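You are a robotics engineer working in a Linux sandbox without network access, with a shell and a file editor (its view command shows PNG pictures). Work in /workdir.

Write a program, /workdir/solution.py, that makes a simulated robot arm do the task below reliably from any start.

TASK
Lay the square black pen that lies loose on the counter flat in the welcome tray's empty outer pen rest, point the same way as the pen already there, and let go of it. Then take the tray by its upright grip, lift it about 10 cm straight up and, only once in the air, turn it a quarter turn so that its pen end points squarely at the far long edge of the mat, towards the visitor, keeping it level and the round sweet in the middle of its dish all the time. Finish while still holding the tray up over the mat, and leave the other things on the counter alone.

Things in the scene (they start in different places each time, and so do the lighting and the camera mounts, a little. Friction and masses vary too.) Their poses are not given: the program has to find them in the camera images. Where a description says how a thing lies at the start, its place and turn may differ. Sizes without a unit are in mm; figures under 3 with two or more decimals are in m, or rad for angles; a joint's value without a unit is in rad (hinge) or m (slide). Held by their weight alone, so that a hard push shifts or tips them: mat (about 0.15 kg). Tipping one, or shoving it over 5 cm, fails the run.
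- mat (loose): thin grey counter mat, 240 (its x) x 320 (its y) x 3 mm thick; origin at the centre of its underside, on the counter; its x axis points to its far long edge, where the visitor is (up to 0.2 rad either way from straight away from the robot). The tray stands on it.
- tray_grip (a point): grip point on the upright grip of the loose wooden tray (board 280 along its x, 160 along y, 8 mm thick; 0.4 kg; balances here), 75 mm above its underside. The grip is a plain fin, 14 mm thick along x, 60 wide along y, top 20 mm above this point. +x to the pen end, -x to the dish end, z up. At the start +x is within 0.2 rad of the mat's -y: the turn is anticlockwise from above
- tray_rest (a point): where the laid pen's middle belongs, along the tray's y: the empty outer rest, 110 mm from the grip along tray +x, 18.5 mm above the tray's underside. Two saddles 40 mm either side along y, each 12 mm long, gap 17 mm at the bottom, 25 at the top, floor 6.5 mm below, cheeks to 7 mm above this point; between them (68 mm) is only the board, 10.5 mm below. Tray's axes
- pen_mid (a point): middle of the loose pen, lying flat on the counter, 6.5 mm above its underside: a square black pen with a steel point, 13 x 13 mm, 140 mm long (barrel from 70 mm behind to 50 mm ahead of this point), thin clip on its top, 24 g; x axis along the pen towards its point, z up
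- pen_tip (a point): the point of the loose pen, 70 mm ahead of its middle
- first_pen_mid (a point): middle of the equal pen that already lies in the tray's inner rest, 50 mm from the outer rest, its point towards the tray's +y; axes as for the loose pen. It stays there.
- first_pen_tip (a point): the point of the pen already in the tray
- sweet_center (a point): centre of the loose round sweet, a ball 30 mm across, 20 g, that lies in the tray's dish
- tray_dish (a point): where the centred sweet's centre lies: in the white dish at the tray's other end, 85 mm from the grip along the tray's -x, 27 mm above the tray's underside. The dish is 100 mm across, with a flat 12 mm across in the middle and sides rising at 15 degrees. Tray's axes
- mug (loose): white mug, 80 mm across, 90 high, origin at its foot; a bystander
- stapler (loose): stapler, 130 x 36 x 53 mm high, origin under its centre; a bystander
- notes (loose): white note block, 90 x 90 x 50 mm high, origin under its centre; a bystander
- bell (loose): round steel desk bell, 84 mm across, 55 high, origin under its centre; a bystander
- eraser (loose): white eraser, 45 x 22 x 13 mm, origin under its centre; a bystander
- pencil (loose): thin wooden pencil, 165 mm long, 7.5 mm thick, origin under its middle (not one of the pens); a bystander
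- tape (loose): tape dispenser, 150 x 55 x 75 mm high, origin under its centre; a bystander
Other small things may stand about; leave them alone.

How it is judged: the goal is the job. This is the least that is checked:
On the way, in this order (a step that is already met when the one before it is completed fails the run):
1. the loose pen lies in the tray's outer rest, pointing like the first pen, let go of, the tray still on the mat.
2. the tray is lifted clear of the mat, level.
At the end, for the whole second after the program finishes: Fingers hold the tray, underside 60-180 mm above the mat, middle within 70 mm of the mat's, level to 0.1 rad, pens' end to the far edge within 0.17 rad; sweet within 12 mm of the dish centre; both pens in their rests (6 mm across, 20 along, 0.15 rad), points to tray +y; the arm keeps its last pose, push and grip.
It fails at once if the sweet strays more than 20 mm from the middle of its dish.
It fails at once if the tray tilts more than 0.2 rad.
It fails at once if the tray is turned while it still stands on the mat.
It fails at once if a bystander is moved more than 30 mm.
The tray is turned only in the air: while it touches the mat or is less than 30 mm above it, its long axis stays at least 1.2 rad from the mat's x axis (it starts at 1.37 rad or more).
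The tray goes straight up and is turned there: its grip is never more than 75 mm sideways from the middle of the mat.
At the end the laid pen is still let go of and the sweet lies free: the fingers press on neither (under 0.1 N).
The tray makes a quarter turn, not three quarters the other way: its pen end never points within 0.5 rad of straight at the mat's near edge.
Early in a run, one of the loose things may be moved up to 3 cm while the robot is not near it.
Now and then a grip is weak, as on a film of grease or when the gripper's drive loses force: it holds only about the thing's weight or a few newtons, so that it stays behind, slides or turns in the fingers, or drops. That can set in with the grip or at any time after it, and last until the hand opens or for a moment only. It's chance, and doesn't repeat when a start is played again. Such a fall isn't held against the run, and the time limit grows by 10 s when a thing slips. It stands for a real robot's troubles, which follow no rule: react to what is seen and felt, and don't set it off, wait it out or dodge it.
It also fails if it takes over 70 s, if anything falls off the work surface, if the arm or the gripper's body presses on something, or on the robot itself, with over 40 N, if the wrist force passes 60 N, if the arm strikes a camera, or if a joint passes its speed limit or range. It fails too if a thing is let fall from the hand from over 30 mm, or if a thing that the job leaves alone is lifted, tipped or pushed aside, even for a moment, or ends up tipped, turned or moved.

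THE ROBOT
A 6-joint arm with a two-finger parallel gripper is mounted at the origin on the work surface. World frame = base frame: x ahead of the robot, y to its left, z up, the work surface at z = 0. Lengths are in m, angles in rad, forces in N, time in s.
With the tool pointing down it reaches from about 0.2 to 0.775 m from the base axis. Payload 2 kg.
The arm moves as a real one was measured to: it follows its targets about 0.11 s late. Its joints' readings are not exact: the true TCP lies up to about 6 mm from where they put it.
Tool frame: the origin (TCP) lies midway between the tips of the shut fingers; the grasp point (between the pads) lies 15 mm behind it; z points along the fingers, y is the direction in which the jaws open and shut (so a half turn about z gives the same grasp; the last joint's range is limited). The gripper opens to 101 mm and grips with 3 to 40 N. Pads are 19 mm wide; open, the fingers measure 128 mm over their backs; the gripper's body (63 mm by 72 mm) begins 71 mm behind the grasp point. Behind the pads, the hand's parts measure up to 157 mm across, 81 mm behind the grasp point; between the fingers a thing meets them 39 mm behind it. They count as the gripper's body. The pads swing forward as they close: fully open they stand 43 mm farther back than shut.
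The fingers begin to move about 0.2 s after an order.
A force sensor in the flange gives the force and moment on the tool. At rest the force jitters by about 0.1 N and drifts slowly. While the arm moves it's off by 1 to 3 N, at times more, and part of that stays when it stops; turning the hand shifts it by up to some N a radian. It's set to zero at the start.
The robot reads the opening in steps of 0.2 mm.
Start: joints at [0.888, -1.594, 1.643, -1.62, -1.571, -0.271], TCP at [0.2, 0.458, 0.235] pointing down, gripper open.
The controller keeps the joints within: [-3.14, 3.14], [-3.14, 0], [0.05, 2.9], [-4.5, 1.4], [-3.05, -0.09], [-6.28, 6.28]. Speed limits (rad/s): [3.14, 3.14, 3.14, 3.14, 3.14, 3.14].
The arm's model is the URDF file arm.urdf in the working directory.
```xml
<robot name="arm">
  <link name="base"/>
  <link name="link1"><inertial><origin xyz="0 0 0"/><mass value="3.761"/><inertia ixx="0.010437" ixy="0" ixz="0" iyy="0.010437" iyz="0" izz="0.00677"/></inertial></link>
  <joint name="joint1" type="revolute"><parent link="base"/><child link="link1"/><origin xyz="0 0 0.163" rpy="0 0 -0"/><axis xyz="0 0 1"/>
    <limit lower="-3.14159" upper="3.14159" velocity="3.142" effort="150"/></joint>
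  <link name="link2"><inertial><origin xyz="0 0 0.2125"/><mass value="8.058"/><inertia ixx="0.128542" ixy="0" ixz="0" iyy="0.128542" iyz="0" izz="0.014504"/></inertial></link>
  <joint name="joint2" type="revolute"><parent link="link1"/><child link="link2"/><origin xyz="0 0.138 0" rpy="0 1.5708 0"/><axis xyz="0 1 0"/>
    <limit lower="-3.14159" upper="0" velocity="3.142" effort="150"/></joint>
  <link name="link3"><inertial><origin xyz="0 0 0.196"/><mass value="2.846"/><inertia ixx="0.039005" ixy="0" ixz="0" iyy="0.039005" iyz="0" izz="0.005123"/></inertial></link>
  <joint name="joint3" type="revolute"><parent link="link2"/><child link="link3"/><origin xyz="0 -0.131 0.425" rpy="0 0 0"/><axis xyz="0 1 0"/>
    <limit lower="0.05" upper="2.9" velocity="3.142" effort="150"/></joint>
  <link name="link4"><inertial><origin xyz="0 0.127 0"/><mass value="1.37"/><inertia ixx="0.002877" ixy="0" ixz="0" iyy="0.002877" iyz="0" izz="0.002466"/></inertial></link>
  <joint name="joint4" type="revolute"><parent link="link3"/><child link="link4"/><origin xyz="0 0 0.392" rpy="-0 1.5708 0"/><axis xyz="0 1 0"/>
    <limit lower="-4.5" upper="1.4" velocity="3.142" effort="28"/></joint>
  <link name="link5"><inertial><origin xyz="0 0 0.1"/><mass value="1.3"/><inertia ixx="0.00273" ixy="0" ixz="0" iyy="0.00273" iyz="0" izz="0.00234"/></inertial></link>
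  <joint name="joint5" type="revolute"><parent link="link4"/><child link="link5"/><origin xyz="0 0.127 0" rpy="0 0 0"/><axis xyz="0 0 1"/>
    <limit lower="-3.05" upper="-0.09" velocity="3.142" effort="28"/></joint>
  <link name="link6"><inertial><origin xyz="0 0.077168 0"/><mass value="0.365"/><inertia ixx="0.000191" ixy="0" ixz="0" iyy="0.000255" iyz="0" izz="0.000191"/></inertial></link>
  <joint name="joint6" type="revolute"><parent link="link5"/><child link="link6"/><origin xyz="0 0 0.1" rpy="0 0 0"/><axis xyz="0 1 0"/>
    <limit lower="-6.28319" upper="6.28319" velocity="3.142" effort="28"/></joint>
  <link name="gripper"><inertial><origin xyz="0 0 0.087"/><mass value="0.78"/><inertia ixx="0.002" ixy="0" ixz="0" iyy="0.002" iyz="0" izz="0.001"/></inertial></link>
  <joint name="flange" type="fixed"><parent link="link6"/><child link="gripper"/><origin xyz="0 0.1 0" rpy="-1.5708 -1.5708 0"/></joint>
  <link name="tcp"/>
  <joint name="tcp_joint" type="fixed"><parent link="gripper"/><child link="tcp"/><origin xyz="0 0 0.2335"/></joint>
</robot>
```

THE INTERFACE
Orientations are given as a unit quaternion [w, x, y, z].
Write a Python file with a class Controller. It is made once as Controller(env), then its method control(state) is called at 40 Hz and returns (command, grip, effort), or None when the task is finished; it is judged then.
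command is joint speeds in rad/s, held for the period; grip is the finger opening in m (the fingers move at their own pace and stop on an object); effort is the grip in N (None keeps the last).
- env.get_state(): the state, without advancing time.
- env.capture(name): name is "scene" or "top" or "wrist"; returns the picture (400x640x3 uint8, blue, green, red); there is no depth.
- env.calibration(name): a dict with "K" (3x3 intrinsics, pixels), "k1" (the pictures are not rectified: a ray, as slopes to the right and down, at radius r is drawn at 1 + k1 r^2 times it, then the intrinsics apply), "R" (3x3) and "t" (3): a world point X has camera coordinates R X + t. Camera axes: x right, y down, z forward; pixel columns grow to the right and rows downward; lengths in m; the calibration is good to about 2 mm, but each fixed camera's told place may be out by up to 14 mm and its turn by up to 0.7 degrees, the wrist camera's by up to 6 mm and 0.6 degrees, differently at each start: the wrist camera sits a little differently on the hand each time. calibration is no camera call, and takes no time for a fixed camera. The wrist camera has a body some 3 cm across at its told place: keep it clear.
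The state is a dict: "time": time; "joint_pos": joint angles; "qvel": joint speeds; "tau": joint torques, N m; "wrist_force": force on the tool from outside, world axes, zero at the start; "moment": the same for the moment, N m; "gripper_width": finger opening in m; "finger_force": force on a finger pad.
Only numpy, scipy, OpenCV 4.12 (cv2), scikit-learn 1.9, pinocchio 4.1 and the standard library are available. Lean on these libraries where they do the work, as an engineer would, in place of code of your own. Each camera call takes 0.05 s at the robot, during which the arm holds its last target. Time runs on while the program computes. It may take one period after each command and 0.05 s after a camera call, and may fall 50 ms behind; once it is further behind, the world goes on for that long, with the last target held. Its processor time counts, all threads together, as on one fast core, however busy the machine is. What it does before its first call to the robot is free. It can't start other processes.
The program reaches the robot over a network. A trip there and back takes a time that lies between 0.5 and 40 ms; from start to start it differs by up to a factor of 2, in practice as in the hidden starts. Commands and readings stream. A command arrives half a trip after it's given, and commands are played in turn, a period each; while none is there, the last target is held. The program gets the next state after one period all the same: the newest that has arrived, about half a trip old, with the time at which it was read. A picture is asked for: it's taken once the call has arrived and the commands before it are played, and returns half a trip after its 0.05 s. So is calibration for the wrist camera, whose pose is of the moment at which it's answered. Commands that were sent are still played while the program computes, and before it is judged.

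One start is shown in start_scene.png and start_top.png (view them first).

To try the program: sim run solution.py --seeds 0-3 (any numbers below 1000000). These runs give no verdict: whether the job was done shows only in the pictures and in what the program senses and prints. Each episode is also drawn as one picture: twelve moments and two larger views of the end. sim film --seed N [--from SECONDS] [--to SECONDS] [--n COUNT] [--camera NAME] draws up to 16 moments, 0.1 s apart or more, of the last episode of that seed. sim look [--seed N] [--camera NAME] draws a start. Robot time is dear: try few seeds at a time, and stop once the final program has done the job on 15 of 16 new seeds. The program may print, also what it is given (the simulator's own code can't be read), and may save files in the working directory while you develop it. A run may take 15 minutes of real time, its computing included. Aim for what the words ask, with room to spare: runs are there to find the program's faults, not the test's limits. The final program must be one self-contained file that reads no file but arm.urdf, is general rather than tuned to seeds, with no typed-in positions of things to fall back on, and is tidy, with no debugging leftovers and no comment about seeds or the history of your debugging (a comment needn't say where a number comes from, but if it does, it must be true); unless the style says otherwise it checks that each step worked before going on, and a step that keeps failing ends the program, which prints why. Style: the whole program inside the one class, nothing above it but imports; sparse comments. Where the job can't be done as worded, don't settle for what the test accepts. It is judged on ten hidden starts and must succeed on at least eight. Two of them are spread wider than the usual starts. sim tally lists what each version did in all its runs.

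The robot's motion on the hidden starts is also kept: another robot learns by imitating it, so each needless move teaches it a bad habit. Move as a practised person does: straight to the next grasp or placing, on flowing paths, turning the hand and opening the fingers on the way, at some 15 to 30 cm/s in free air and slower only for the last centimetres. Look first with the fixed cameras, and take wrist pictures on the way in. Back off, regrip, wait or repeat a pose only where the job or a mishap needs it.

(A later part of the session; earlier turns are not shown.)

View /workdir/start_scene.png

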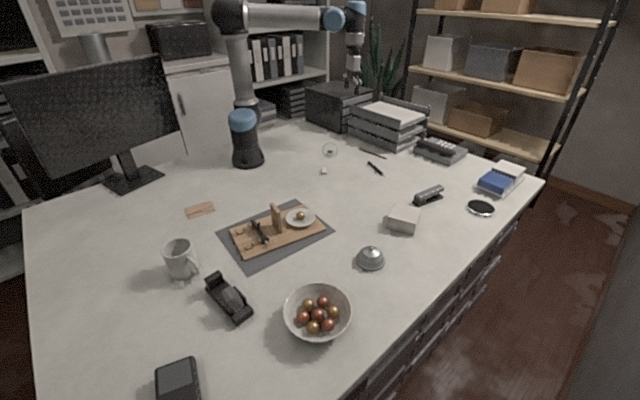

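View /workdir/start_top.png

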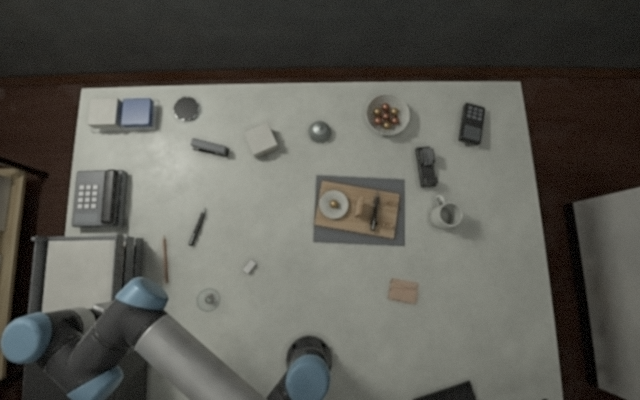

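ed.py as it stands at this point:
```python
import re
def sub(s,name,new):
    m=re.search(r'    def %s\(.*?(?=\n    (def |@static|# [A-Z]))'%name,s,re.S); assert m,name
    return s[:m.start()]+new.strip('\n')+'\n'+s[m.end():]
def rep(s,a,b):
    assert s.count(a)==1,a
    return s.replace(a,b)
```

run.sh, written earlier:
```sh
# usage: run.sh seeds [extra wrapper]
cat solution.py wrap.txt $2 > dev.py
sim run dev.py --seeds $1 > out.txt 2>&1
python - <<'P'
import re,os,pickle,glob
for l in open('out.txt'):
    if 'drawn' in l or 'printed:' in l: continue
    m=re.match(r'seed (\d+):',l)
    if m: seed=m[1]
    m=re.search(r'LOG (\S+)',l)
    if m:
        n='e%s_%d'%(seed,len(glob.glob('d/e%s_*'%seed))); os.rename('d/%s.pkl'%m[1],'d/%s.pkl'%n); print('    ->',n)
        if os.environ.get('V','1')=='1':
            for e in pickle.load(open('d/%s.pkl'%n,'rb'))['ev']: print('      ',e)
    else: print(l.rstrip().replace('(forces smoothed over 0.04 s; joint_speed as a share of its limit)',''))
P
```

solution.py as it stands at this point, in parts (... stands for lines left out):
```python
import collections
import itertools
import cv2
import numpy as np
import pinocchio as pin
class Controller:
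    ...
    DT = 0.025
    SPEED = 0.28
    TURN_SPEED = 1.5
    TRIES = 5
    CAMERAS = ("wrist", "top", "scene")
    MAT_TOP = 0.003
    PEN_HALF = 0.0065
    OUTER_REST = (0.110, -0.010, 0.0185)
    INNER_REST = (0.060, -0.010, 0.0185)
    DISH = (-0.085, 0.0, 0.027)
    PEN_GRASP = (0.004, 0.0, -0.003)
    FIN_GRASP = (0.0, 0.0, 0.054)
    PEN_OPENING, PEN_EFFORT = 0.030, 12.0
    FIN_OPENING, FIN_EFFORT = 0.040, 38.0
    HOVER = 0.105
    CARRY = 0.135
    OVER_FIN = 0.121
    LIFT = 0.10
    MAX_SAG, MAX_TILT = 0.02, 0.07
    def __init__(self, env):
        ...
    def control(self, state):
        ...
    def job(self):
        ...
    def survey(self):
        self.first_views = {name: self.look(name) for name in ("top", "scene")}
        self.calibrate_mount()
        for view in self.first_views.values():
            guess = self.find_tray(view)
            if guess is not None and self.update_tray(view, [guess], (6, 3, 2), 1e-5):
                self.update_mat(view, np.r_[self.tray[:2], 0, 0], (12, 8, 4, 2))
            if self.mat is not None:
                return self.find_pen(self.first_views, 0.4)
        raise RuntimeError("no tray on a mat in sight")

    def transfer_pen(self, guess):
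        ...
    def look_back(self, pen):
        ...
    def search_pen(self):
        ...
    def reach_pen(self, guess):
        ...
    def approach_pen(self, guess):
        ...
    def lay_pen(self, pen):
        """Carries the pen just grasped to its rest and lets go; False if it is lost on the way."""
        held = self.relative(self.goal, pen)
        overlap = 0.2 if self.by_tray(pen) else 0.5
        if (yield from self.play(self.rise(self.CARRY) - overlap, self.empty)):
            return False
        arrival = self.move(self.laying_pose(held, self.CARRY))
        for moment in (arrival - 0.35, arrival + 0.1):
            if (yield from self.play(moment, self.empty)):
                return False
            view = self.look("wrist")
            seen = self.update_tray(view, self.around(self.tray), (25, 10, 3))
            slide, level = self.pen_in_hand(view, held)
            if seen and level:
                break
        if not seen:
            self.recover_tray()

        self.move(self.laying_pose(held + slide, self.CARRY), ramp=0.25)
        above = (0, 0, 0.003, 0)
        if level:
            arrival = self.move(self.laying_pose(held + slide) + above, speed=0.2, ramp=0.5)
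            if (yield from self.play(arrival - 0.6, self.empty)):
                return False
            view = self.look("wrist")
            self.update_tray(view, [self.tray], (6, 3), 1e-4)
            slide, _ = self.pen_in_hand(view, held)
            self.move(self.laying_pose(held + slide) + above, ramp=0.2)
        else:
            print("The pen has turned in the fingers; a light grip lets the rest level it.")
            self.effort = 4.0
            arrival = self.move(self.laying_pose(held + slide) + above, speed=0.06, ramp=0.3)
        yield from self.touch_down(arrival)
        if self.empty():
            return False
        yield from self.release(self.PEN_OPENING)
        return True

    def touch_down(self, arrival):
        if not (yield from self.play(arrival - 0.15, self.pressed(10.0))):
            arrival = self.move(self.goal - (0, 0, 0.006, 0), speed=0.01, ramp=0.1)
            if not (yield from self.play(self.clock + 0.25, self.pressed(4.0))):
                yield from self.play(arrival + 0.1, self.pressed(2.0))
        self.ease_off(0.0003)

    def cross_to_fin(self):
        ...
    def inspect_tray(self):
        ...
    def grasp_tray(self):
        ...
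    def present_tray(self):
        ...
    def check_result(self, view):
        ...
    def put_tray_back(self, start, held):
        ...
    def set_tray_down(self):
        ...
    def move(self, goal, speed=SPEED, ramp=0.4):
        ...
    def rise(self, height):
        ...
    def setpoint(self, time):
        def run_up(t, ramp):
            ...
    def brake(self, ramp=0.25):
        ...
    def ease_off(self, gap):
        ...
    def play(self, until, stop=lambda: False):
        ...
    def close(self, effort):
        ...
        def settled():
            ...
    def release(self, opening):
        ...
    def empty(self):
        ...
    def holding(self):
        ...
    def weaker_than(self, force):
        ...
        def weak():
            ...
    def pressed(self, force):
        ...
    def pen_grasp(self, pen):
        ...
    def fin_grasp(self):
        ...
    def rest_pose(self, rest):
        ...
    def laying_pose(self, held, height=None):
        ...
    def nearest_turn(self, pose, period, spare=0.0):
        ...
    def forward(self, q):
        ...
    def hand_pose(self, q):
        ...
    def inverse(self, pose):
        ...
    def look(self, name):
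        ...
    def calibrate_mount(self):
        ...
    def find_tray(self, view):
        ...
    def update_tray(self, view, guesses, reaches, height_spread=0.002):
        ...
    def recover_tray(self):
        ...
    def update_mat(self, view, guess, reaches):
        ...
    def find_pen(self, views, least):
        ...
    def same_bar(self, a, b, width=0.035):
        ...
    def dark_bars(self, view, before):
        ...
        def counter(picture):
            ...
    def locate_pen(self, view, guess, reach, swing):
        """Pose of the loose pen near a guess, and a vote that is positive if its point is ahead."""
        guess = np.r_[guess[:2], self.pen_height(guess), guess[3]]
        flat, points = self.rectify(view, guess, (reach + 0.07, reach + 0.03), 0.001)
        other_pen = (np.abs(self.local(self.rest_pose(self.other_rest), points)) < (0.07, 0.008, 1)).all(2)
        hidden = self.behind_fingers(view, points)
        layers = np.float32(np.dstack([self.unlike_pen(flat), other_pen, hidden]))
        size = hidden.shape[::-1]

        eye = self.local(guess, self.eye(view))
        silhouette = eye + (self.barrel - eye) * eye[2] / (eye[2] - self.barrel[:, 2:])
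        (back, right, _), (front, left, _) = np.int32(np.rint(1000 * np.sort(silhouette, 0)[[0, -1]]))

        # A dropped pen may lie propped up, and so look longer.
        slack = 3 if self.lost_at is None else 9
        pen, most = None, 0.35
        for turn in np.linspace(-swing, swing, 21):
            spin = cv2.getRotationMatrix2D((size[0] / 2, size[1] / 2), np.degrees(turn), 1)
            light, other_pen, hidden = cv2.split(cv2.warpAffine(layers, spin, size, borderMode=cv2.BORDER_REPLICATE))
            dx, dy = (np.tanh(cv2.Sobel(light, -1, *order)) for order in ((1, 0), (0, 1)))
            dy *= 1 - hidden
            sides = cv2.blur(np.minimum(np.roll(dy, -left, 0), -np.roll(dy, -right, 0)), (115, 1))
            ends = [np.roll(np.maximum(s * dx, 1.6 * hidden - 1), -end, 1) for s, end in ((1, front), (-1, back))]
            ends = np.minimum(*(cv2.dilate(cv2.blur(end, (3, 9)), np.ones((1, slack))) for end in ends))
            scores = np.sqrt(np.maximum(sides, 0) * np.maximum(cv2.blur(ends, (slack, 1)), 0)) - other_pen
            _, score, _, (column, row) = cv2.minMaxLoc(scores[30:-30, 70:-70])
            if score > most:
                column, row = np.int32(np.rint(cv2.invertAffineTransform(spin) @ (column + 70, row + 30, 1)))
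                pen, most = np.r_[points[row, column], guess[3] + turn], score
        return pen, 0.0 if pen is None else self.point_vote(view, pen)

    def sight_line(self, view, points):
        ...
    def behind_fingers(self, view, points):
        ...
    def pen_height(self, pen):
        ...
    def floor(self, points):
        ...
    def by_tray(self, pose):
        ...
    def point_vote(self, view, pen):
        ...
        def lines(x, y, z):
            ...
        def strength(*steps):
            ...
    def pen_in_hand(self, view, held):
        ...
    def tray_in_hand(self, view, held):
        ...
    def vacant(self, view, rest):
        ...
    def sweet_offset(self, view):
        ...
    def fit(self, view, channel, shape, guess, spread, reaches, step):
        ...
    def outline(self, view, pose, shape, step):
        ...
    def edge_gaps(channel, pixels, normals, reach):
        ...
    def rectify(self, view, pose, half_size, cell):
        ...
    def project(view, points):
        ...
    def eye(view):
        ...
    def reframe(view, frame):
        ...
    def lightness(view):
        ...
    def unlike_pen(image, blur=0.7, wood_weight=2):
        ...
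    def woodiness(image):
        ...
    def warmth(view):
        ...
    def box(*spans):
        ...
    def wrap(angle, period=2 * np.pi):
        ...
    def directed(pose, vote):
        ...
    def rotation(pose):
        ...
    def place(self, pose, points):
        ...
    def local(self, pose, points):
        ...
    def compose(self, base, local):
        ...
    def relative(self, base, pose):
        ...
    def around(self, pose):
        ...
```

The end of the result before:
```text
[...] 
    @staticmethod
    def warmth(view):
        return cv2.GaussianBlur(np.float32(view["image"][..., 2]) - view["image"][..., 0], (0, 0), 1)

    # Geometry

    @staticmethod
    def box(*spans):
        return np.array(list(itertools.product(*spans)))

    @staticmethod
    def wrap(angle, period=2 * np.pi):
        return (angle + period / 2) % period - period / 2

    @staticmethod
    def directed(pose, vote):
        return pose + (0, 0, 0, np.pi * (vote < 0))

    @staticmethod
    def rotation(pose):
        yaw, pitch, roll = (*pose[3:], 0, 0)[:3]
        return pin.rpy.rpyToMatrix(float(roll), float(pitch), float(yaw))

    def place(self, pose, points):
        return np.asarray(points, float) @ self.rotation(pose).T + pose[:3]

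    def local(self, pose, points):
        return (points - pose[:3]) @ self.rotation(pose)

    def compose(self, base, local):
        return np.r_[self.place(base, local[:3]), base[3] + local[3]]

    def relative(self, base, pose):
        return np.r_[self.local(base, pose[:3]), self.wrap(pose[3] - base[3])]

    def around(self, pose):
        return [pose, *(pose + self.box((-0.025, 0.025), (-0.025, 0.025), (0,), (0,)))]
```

```bash
cd /workdir; python - <<'E'
from ed import *
s=open('solution.py').read()
s=rep(s,'''            print("The pen has turned in the fingers; a light grip lets the rest level it.")
            self.effort = 4.0
''','''            print("The pen may have turned in the fingers; lowering it slowly lets the rest level it.")
''')
s=rep(s,"                self.update_mat(view, np.r_[self.tray[:2], 0, 0], (12, 8, 4, 2))","                yaw = self.wrap(self.tray[3] + np.pi / 2) / 2\n                self.update_mat(view, np.r_[self.tray[:2], 0, yaw], (12, 8, 4, 2))")
s=rep(s,"            light, other_pen, hidden = cv2.split(cv2.warpAffine(layers, spin, size, borderMode=cv2.BORDER_REPLICATE))","            turned = cv2.warpAffine(layers, spin, size, borderMode=cv2.BORDER_REPLICATE)\n            light, other_pen, hidden = cv2.split(turned)")
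s=rep(s,"-end, 1) for s, end in ((1, front), (-1, back))]","-end, 1)\n                    for s, end in ((1, front), (-1, back))]")
s=rep(s,"                column, row = np.int32(np.rint(cv2.invertAffineTransform(spin) @ (column + 70, row + 30, 1)))","                cell = cv2.invertAffineTransform(spin) @ (column + 70, row + 30, 1)\n                column, row = np.int32(np.rint(cell))")
s=rep(s,"            dy *= 1 - hidden\n","            # Behind a finger, a side counts for nothing and an end is taken on trust.\n            dy *= 1 - hidden\n")
s=rep(s,"        if not (yield from self.play(arrival - 0.15, self.pressed(10.0))):","        struck = self.pressed(10.0)\n        if not (yield from self.play(arrival - 0.15, lambda: struck() or self.empty())):")
s=rep(s,"        self.ease_off(0.0003)\n","        if self.holding():\n            self.ease_off(0.0003)\n")
open('solution.py','w').write(s)
E
sim run solution.py --seeds 100-115 > final.txt 2>&1; grep -vE 'drawn|printed' final.txt | sed 's/(forces.*limit)//'
python - <<'E'
import re,cv2,numpy as np
F=re.findall(r'seed (\d+) drawn, picture: (\S+)',open('final.txt').read());I=[]
for s,f in F:
    im=cv2.resize(cv2.imread(f)[675:],None,fx=.75,fy=.75,interpolation=cv2.INTER_AREA);cv2.putText(im,s,(380,30),0,.9,(0,255,255),2);I.append(im)
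for k in range(len(I)//8): cv2.imwrite(f'pics/end{k}.png',np.vstack([np.hstack(I[8*k+2*r:8*k+2*r+2]) for r in range(4)]))
print(len(F))
E
```

```text
seed 100: ran (14.11 s, 0.05 s of it while the program computed)
  peaks : {'wrist_N': 12.52, 'joint_speed': 0.46}
    Done: the pen is laid and the tray is held towards the visitor.
seed 101: ran (17.32 s, 0.07 s of it while the program computed)
  peaks : {'wrist_N': 11.46, 'joint_speed': 0.47}
    The pen is not in the fingers.
    Done: the pen is laid and the tray is held towards the visitor.
seed 102: ran (14.8 s, 0.07 s of it while the program computed)
  peaks : {'wrist_N': 7.29, 'joint_speed': 0.47}
    Done: the pen is laid and the tray is held towards the visitor.
seed 103: ran (14.75 s, 0.09 s of it while the program computed)
  peaks : {'wrist_N': 7.11, 'joint_speed': 0.6}
    Done: the pen is laid and the tray is held towards the visitor.
seed 104: ran (14.77 s, 0.06 s of it while the program computed)
  peaks : {'wrist_N': 5.09, 'joint_speed': 0.59}
    Done: the pen is laid and the tray is held towards the visitor.
seed 105: ran (17.62 s, 0.06 s of it while the program computed)
  peaks : {'wrist_N': 5.09, 'joint_speed': 0.62}
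    The tray is not held firmly.
    Done: the pen is laid and the tray is held towards the visitor.
seed 106: ran (16.73 s, 0.05 s of it while the program computed)
  peaks : {'wrist_N': 6.78, 'joint_speed': 0.54}
    The pen is not in the fingers.
    Done: the pen is laid and the tray is held towards the visitor.
seed 107: ran (13.97 s, 0.07 s of it while the program computed)
  peaks : {'wrist_N': 15.04, 'joint_speed': 0.45}
    Done: the pen is laid and the tray is held towards the visitor.
seed 108: ran (14.36 s, 0.07 s of it while the program computed)
  peaks : {'wrist_N': 10.27, 'joint_speed': 0.46}
    Done: the pen is laid and the tray is held towards the visitor.
seed 109: ran (13.71 s, 0.05 s of it while the program computed)
  peaks : {'wrist_N': 6.06, 'joint_speed': 0.57}
    Done: the pen is laid and the tray is held towards the visitor.
seed 110: ran (14.52 s, 0.07 s of it while the program computed)
  peaks : {'wrist_N': 5.58, 'joint_speed': 0.59}
    Done: the pen is laid and the tray is held towards the visitor.
seed 111: ran (13.71 s)
  peaks : {'wrist_N': 7.64, 'joint_speed': 0.48}
    Done: the pen is laid and the tray is held towards the visitor.
seed 112: ran (17.73 s, 0.12 s of it while the program computed)
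  peaks : {'wrist_N': 15.61, 'joint_speed': 0.47}
    The pen is not in the fingers.
    Done: the pen is laid and the tray is held towards the visitor.
seed 113: ran (15.96 s)
  peaks : {'wrist_N': 12.12, 'joint_speed': 0.47}
    The pen may have turned in the fingers; lowering it slowly lets the rest level it.
    Done: the pen is laid and the tray is held towards the visitor.
seed 114: ran (16.56 s, 0.05 s of it while the program computed)
  peaks : {'wrist_N': 9.72, 'joint_speed': 0.47}
    The pen is not in the fingers.
    Done: the pen is laid and the tray is held towards the visitor.
seed 115: ran (17.11 s)
  peaks : {'wrist_N': 8.34, 'joint_speed': 0.47}
    The tray is not held firmly.
    Done: the pen is laid and the tray is held towards the visitor.
16 run
16
```

View /workdir/pics/end0.png

View /workdir/pics/end1.png

```bash
cd /workdir; for a in "101 2.8 5.6" "106 2.8 5.6" "112 2.8 5.6" "114 2.8 5.6" "113 3.5 9" "105 9.8 13" "115 9.4 12.6"; do set -- $a; f=$(sim film --seed $1 --from $2 --to $3 --n 8 --camera wrist | grep -o '/workdir[^ ]*png'); cp $f pics/s_$1.png; done; python - <<'E'
import cv2,numpy as np
R=[]
for s in (101,106,112,114,113,105,115):
    im=cv2.imread(f'pics/s_{s}.png');print(im.shape);R.append(cv2.resize(im,(950,int(im.shape[0]*950/im.shape[1]))))
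R.append(R[0]*0);cv2.imwrite('pics/f.png',np.hstack([np.vstack(R[:4]),np.vstack(R[4:])]))
E
sim tally | tail -5; grep -nE 'self\.(lq|dbg|fs)\b|seed|pickle' solution.py
```

View /workdir/pics/f.png

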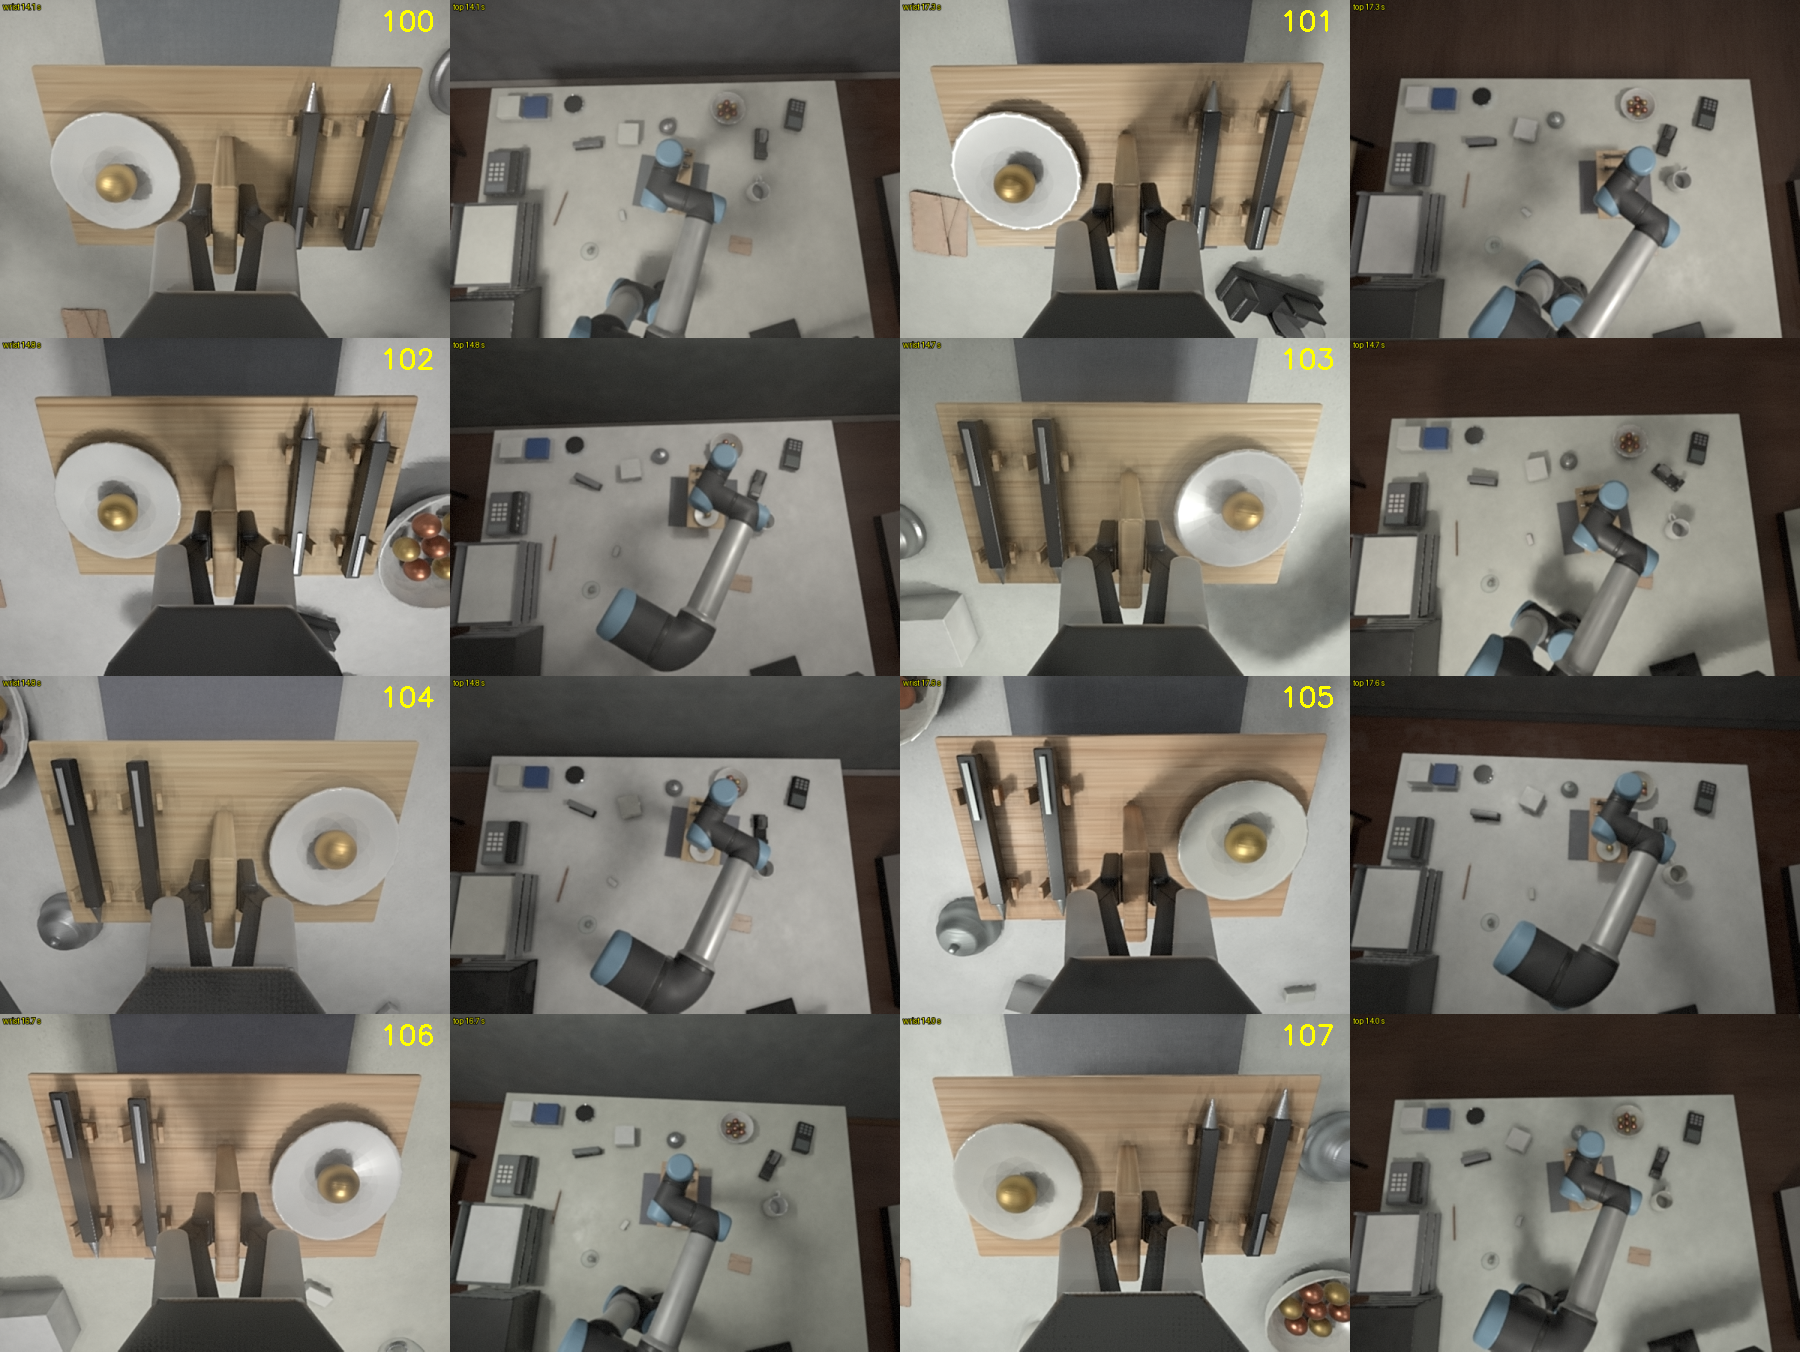

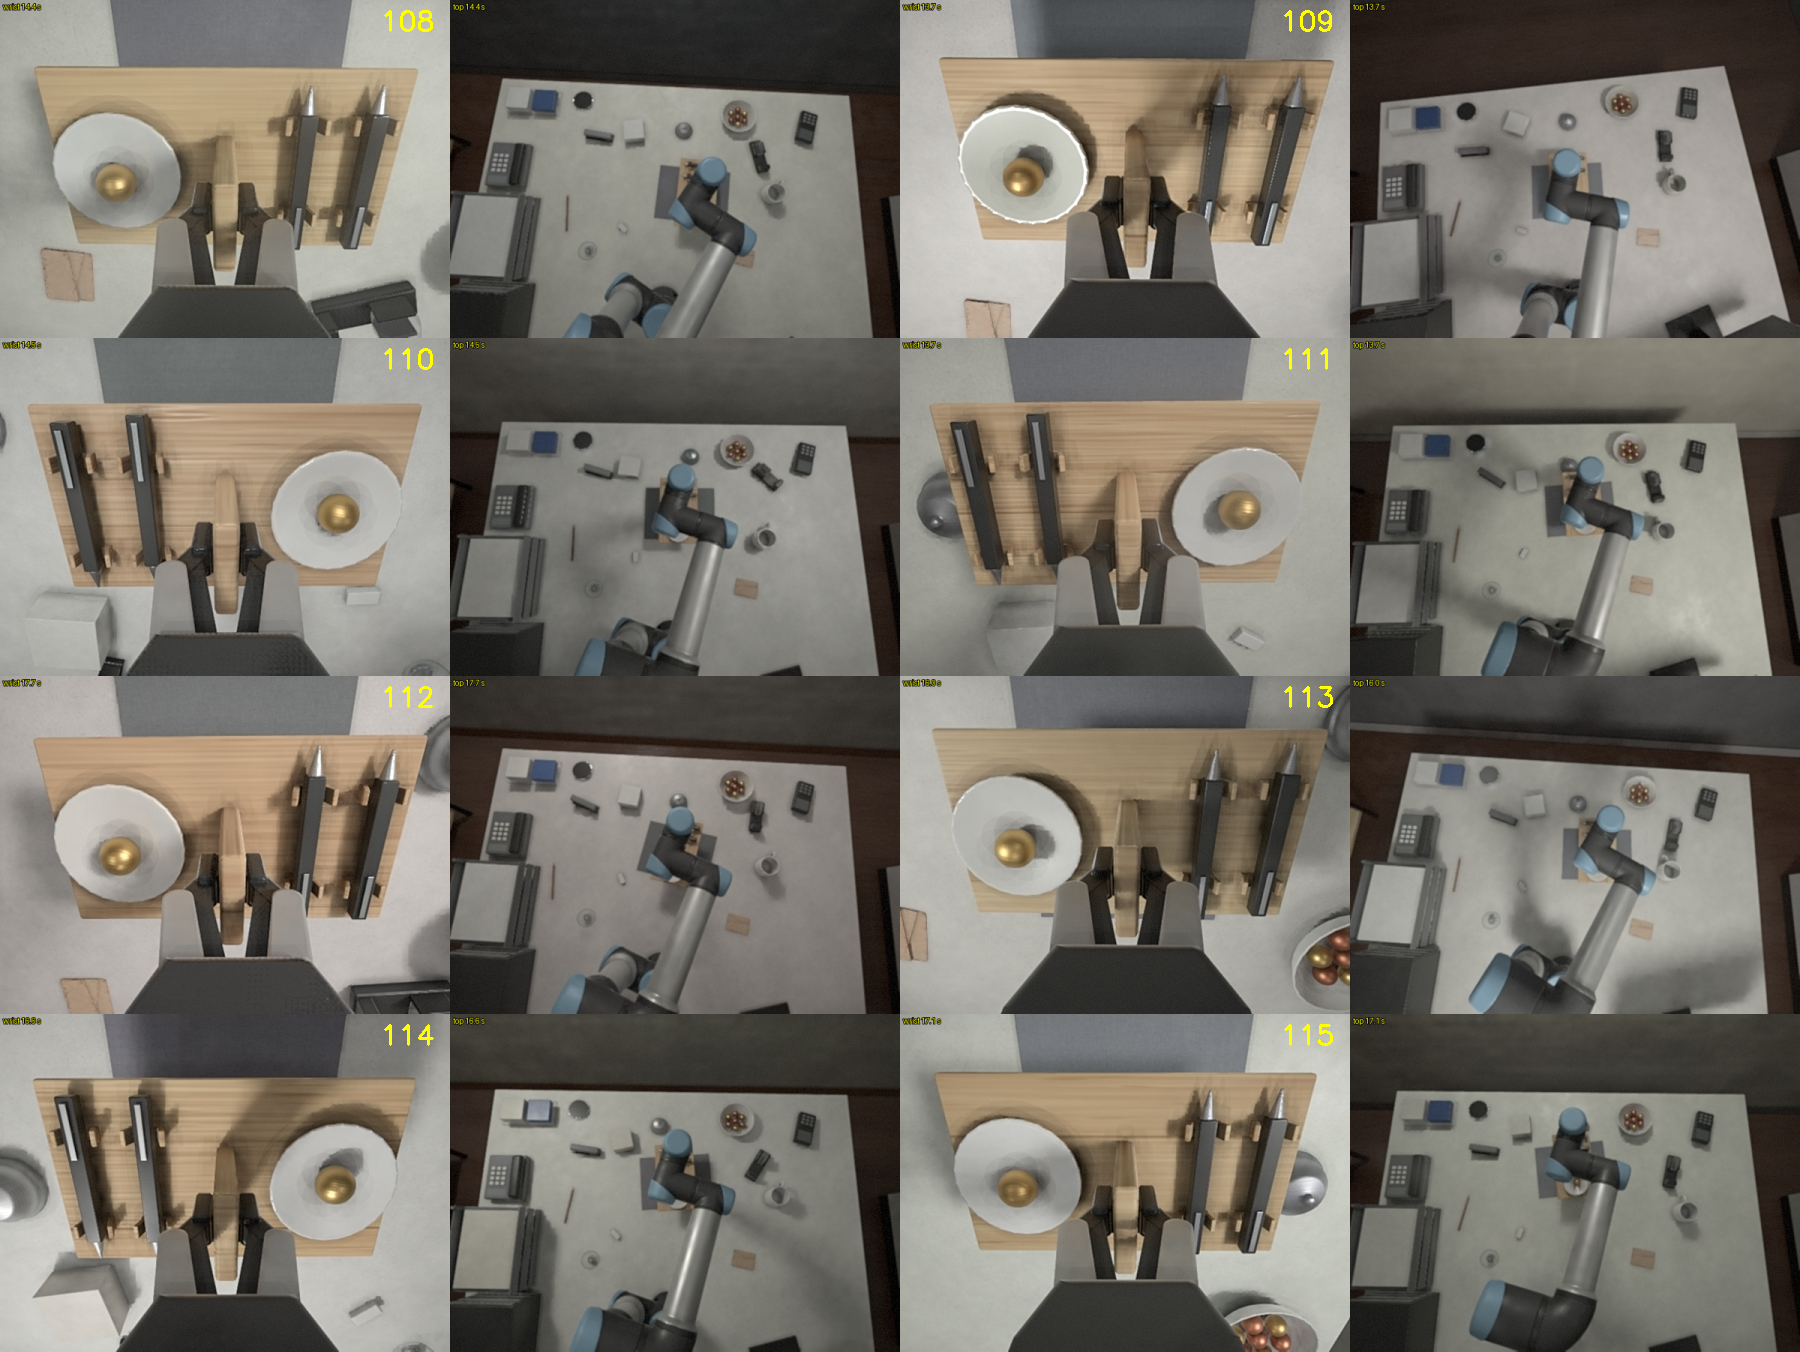

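```text
(900, 1200, 3)
(900, 1200, 3)
(900, 1200, 3)
(900, 1200, 3)
(900, 1200, 3)
(900, 1200, 3)
(900, 1200, 3)
version 14, dev.py: 1 runs, on seeds 19; peak wrist force 10 N, highest fall 65 mm, largest shift of a thing to be left alone 0 mm
version 15, dev.py: 2 runs, on seeds 15-16; peak wrist force 13 N, highest fall 88 mm, largest shift of a thing to be left alone 0 mm
version 16, dev.py: 1 runs, on seeds 20; peak wrist force 6 N, highest fall 0 mm, largest shift of a thing to be left alone 0 mm
version 17, dev.py: 1 runs, on seeds 21; peak wrist force 6 N, highest fall 2 mm, largest shift of a thing to be left alone 0 mm
version 18, solution.py as it stands: 16 runs, on seeds 100-115; peak wrist force 16 N, highest fall 78 mm, largest shift of a thing to be left alone 0 mm
```

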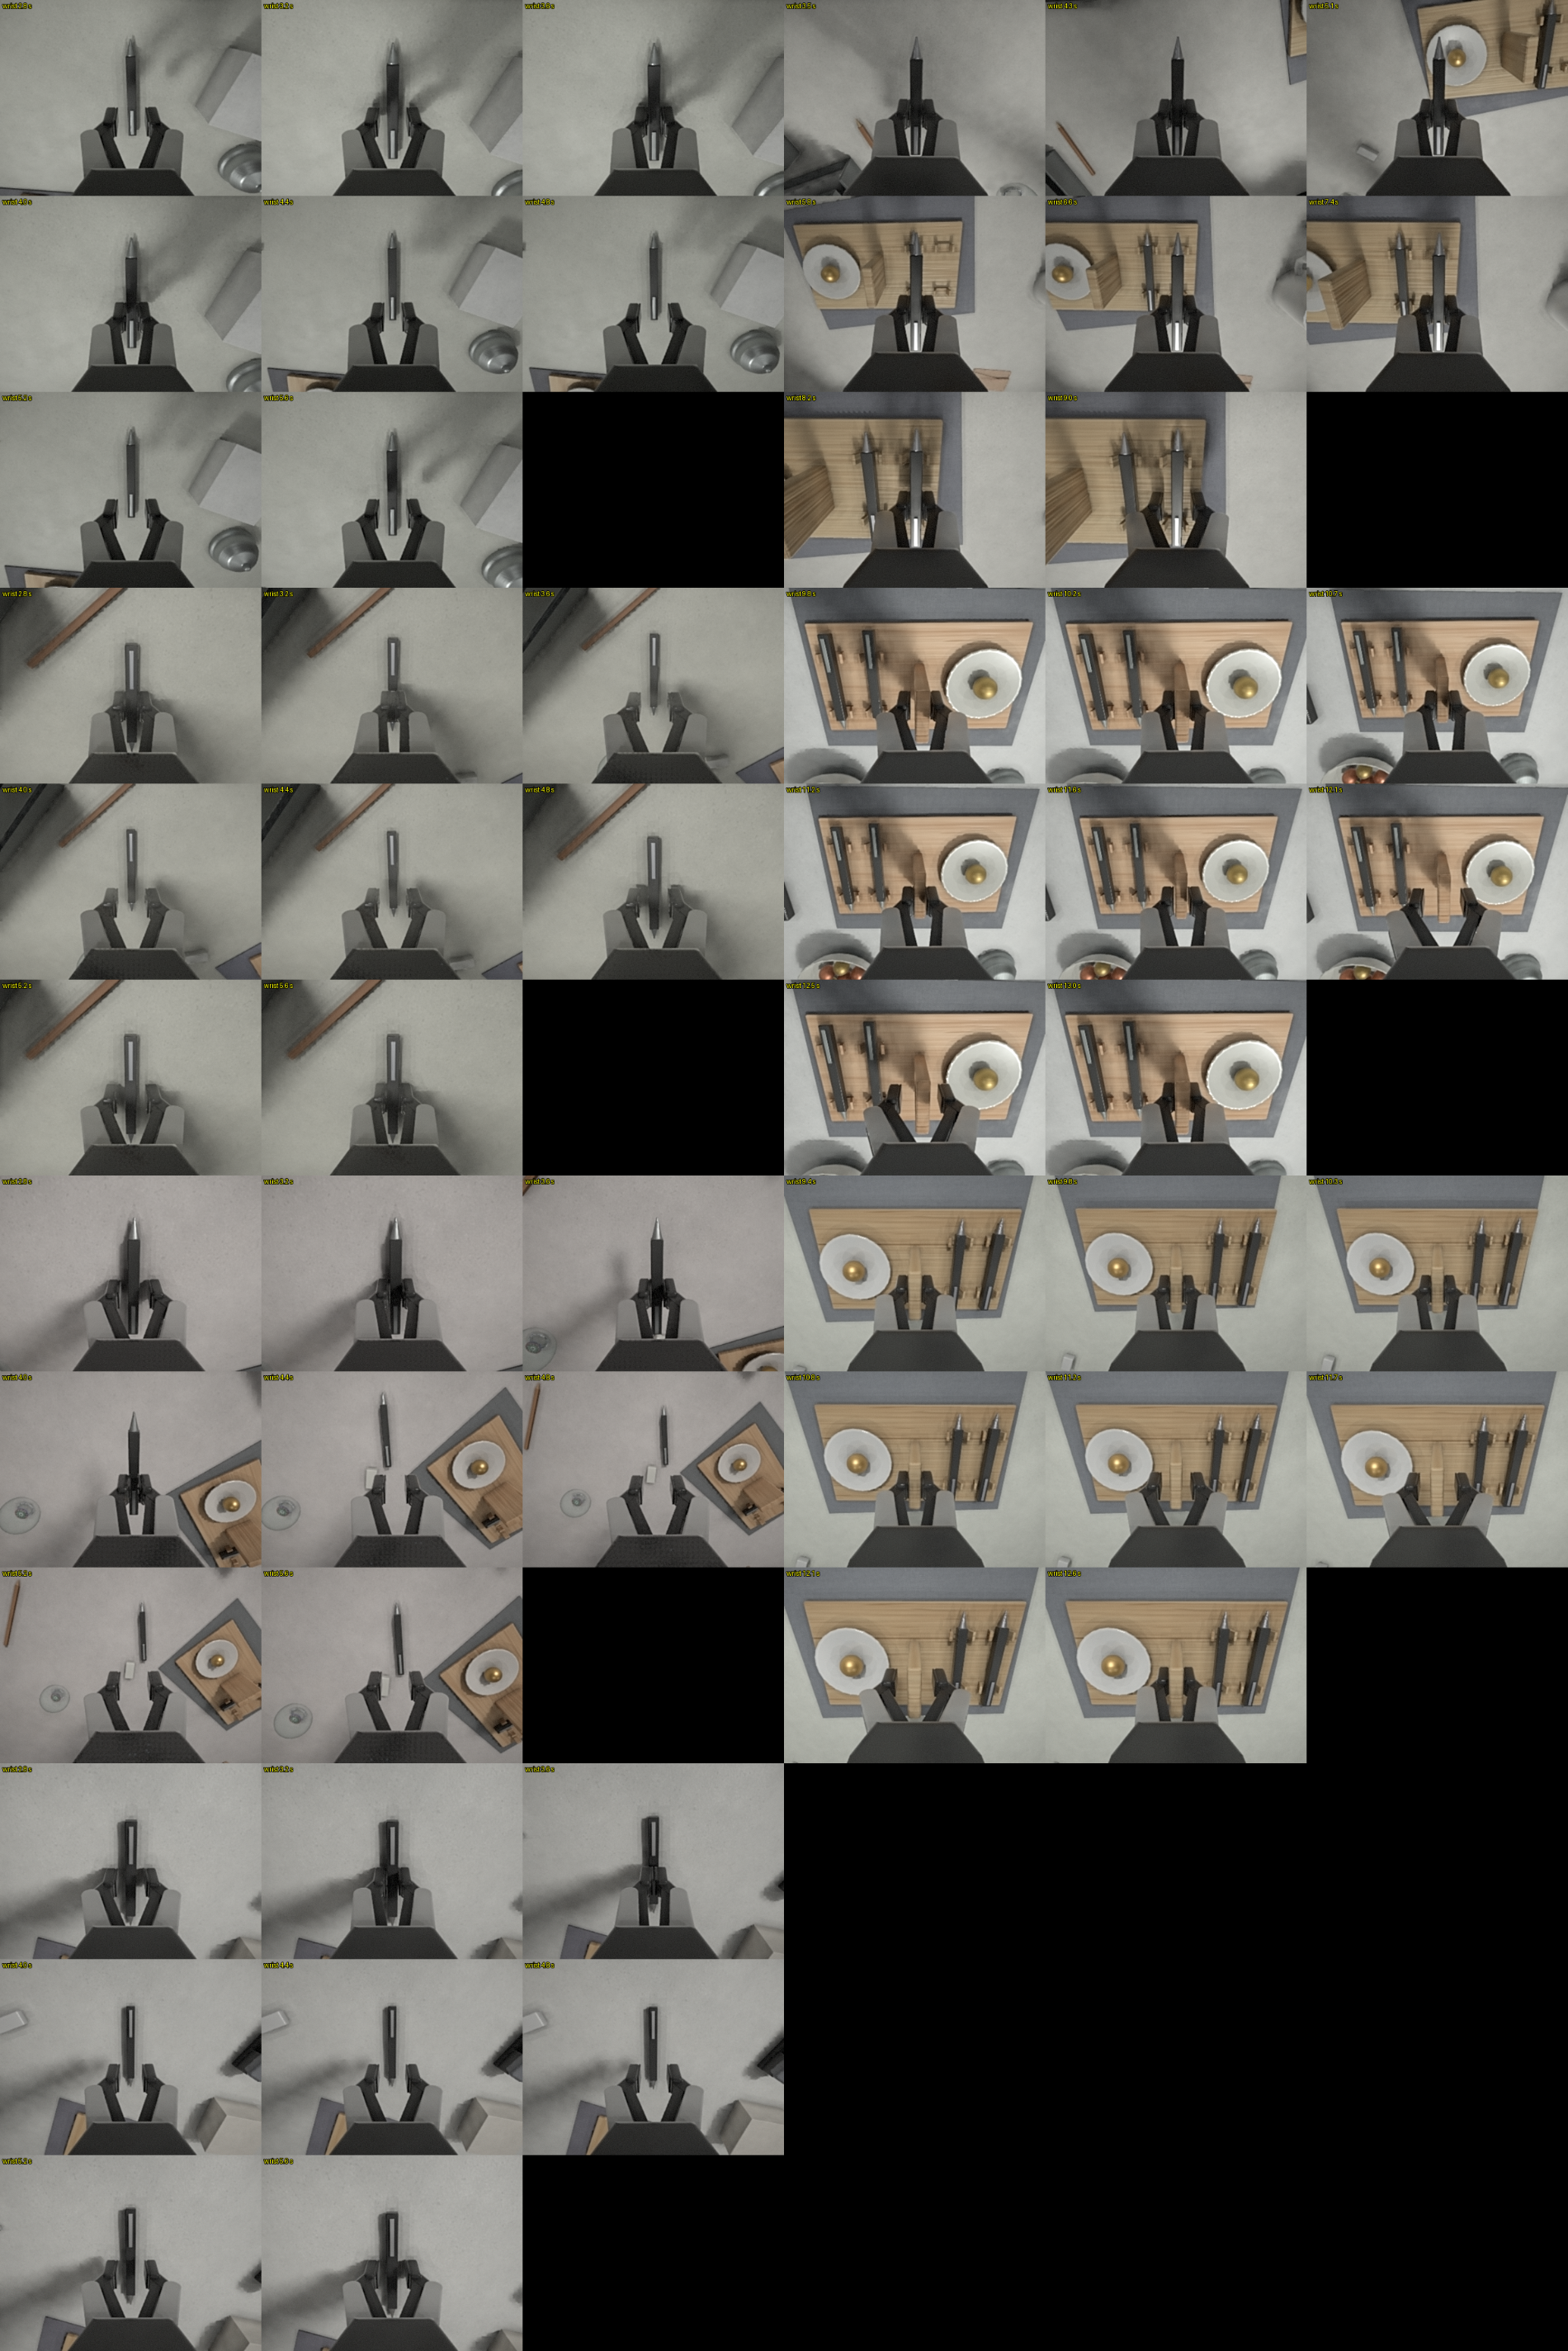

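```bash
cd /workdir; sim tally | cut -c1-260; mkdir -p scratch; mv base.py probe*.py t[0-9].py tr.py v.py ed.py mk.py dev.py wrap.txt x.txt run.sh out.txt final.txt d scratch/; rm -rf __pycache__; ls
```

```text
versions 1-6: 26 runs
version 7, dev.py: 1 runs, on seeds 12; peak wrist force 8 N, highest fall 2 mm, largest shift of a thing to be left alone 0 mm
version 8, dev.py: 1 runs, on seeds 13; peak wrist force 9 N, highest fall 2 mm, largest shift of a thing to be left alone 0 mm
version 9, dev.py: 1 runs, on seeds 11; peak wrist force 13 N, highest fall 84 mm, largest shift of a thing to be left alone 0 mm
version 10, dev.py: 3 runs, on seeds 14-16; peak wrist force 14 N, highest fall 69 mm, largest shift of a thing to be left alone 0 mm
version 11, dev.py: 2 runs, on seeds 15-16; peak wrist force 10 N, highest fall 79 mm, largest shift of a thing to be left alone 0 mm
version 12, dev.py: 1 runs, on seeds 17; peak wrist force 36 N, highest fall 0 mm, largest shift of a thing to be left alone 0 mm
version 13, dev.py: 1 runs, on seeds 18; peak wrist force 7 N, highest fall 0 mm, largest shift of a thing to be left alone 0 mm
version 14, dev.py: 1 runs, on seeds 19; peak wrist force 10 N, highest fall 65 mm, largest shift of a thing to be left alone 0 mm
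version 15, dev.py: 2 runs, on seeds 15-16; peak wrist force 13 N, highest fall 88 mm, largest shift of a thing to be left alone 0 mm
version 16, dev.py: 1 runs, on seeds 20; peak wrist force 6 N, highest fall 0 mm, largest shift of a thing to be left alone 0 mm
version 17, dev.py: 1 runs, on seeds 21; peak wrist force 6 N, highest fall 2 mm, largest shift of a thing to be left alone 0 mm
version 18, solution.py as it stands: 16 runs, on seeds 100-115; peak wrist force 16 N, highest fall 78 mm, largest shift of a thing to be left alone 0 mm
arm.urdf
pics
scratch
solution.py
start_scene.png
start_top.png
```

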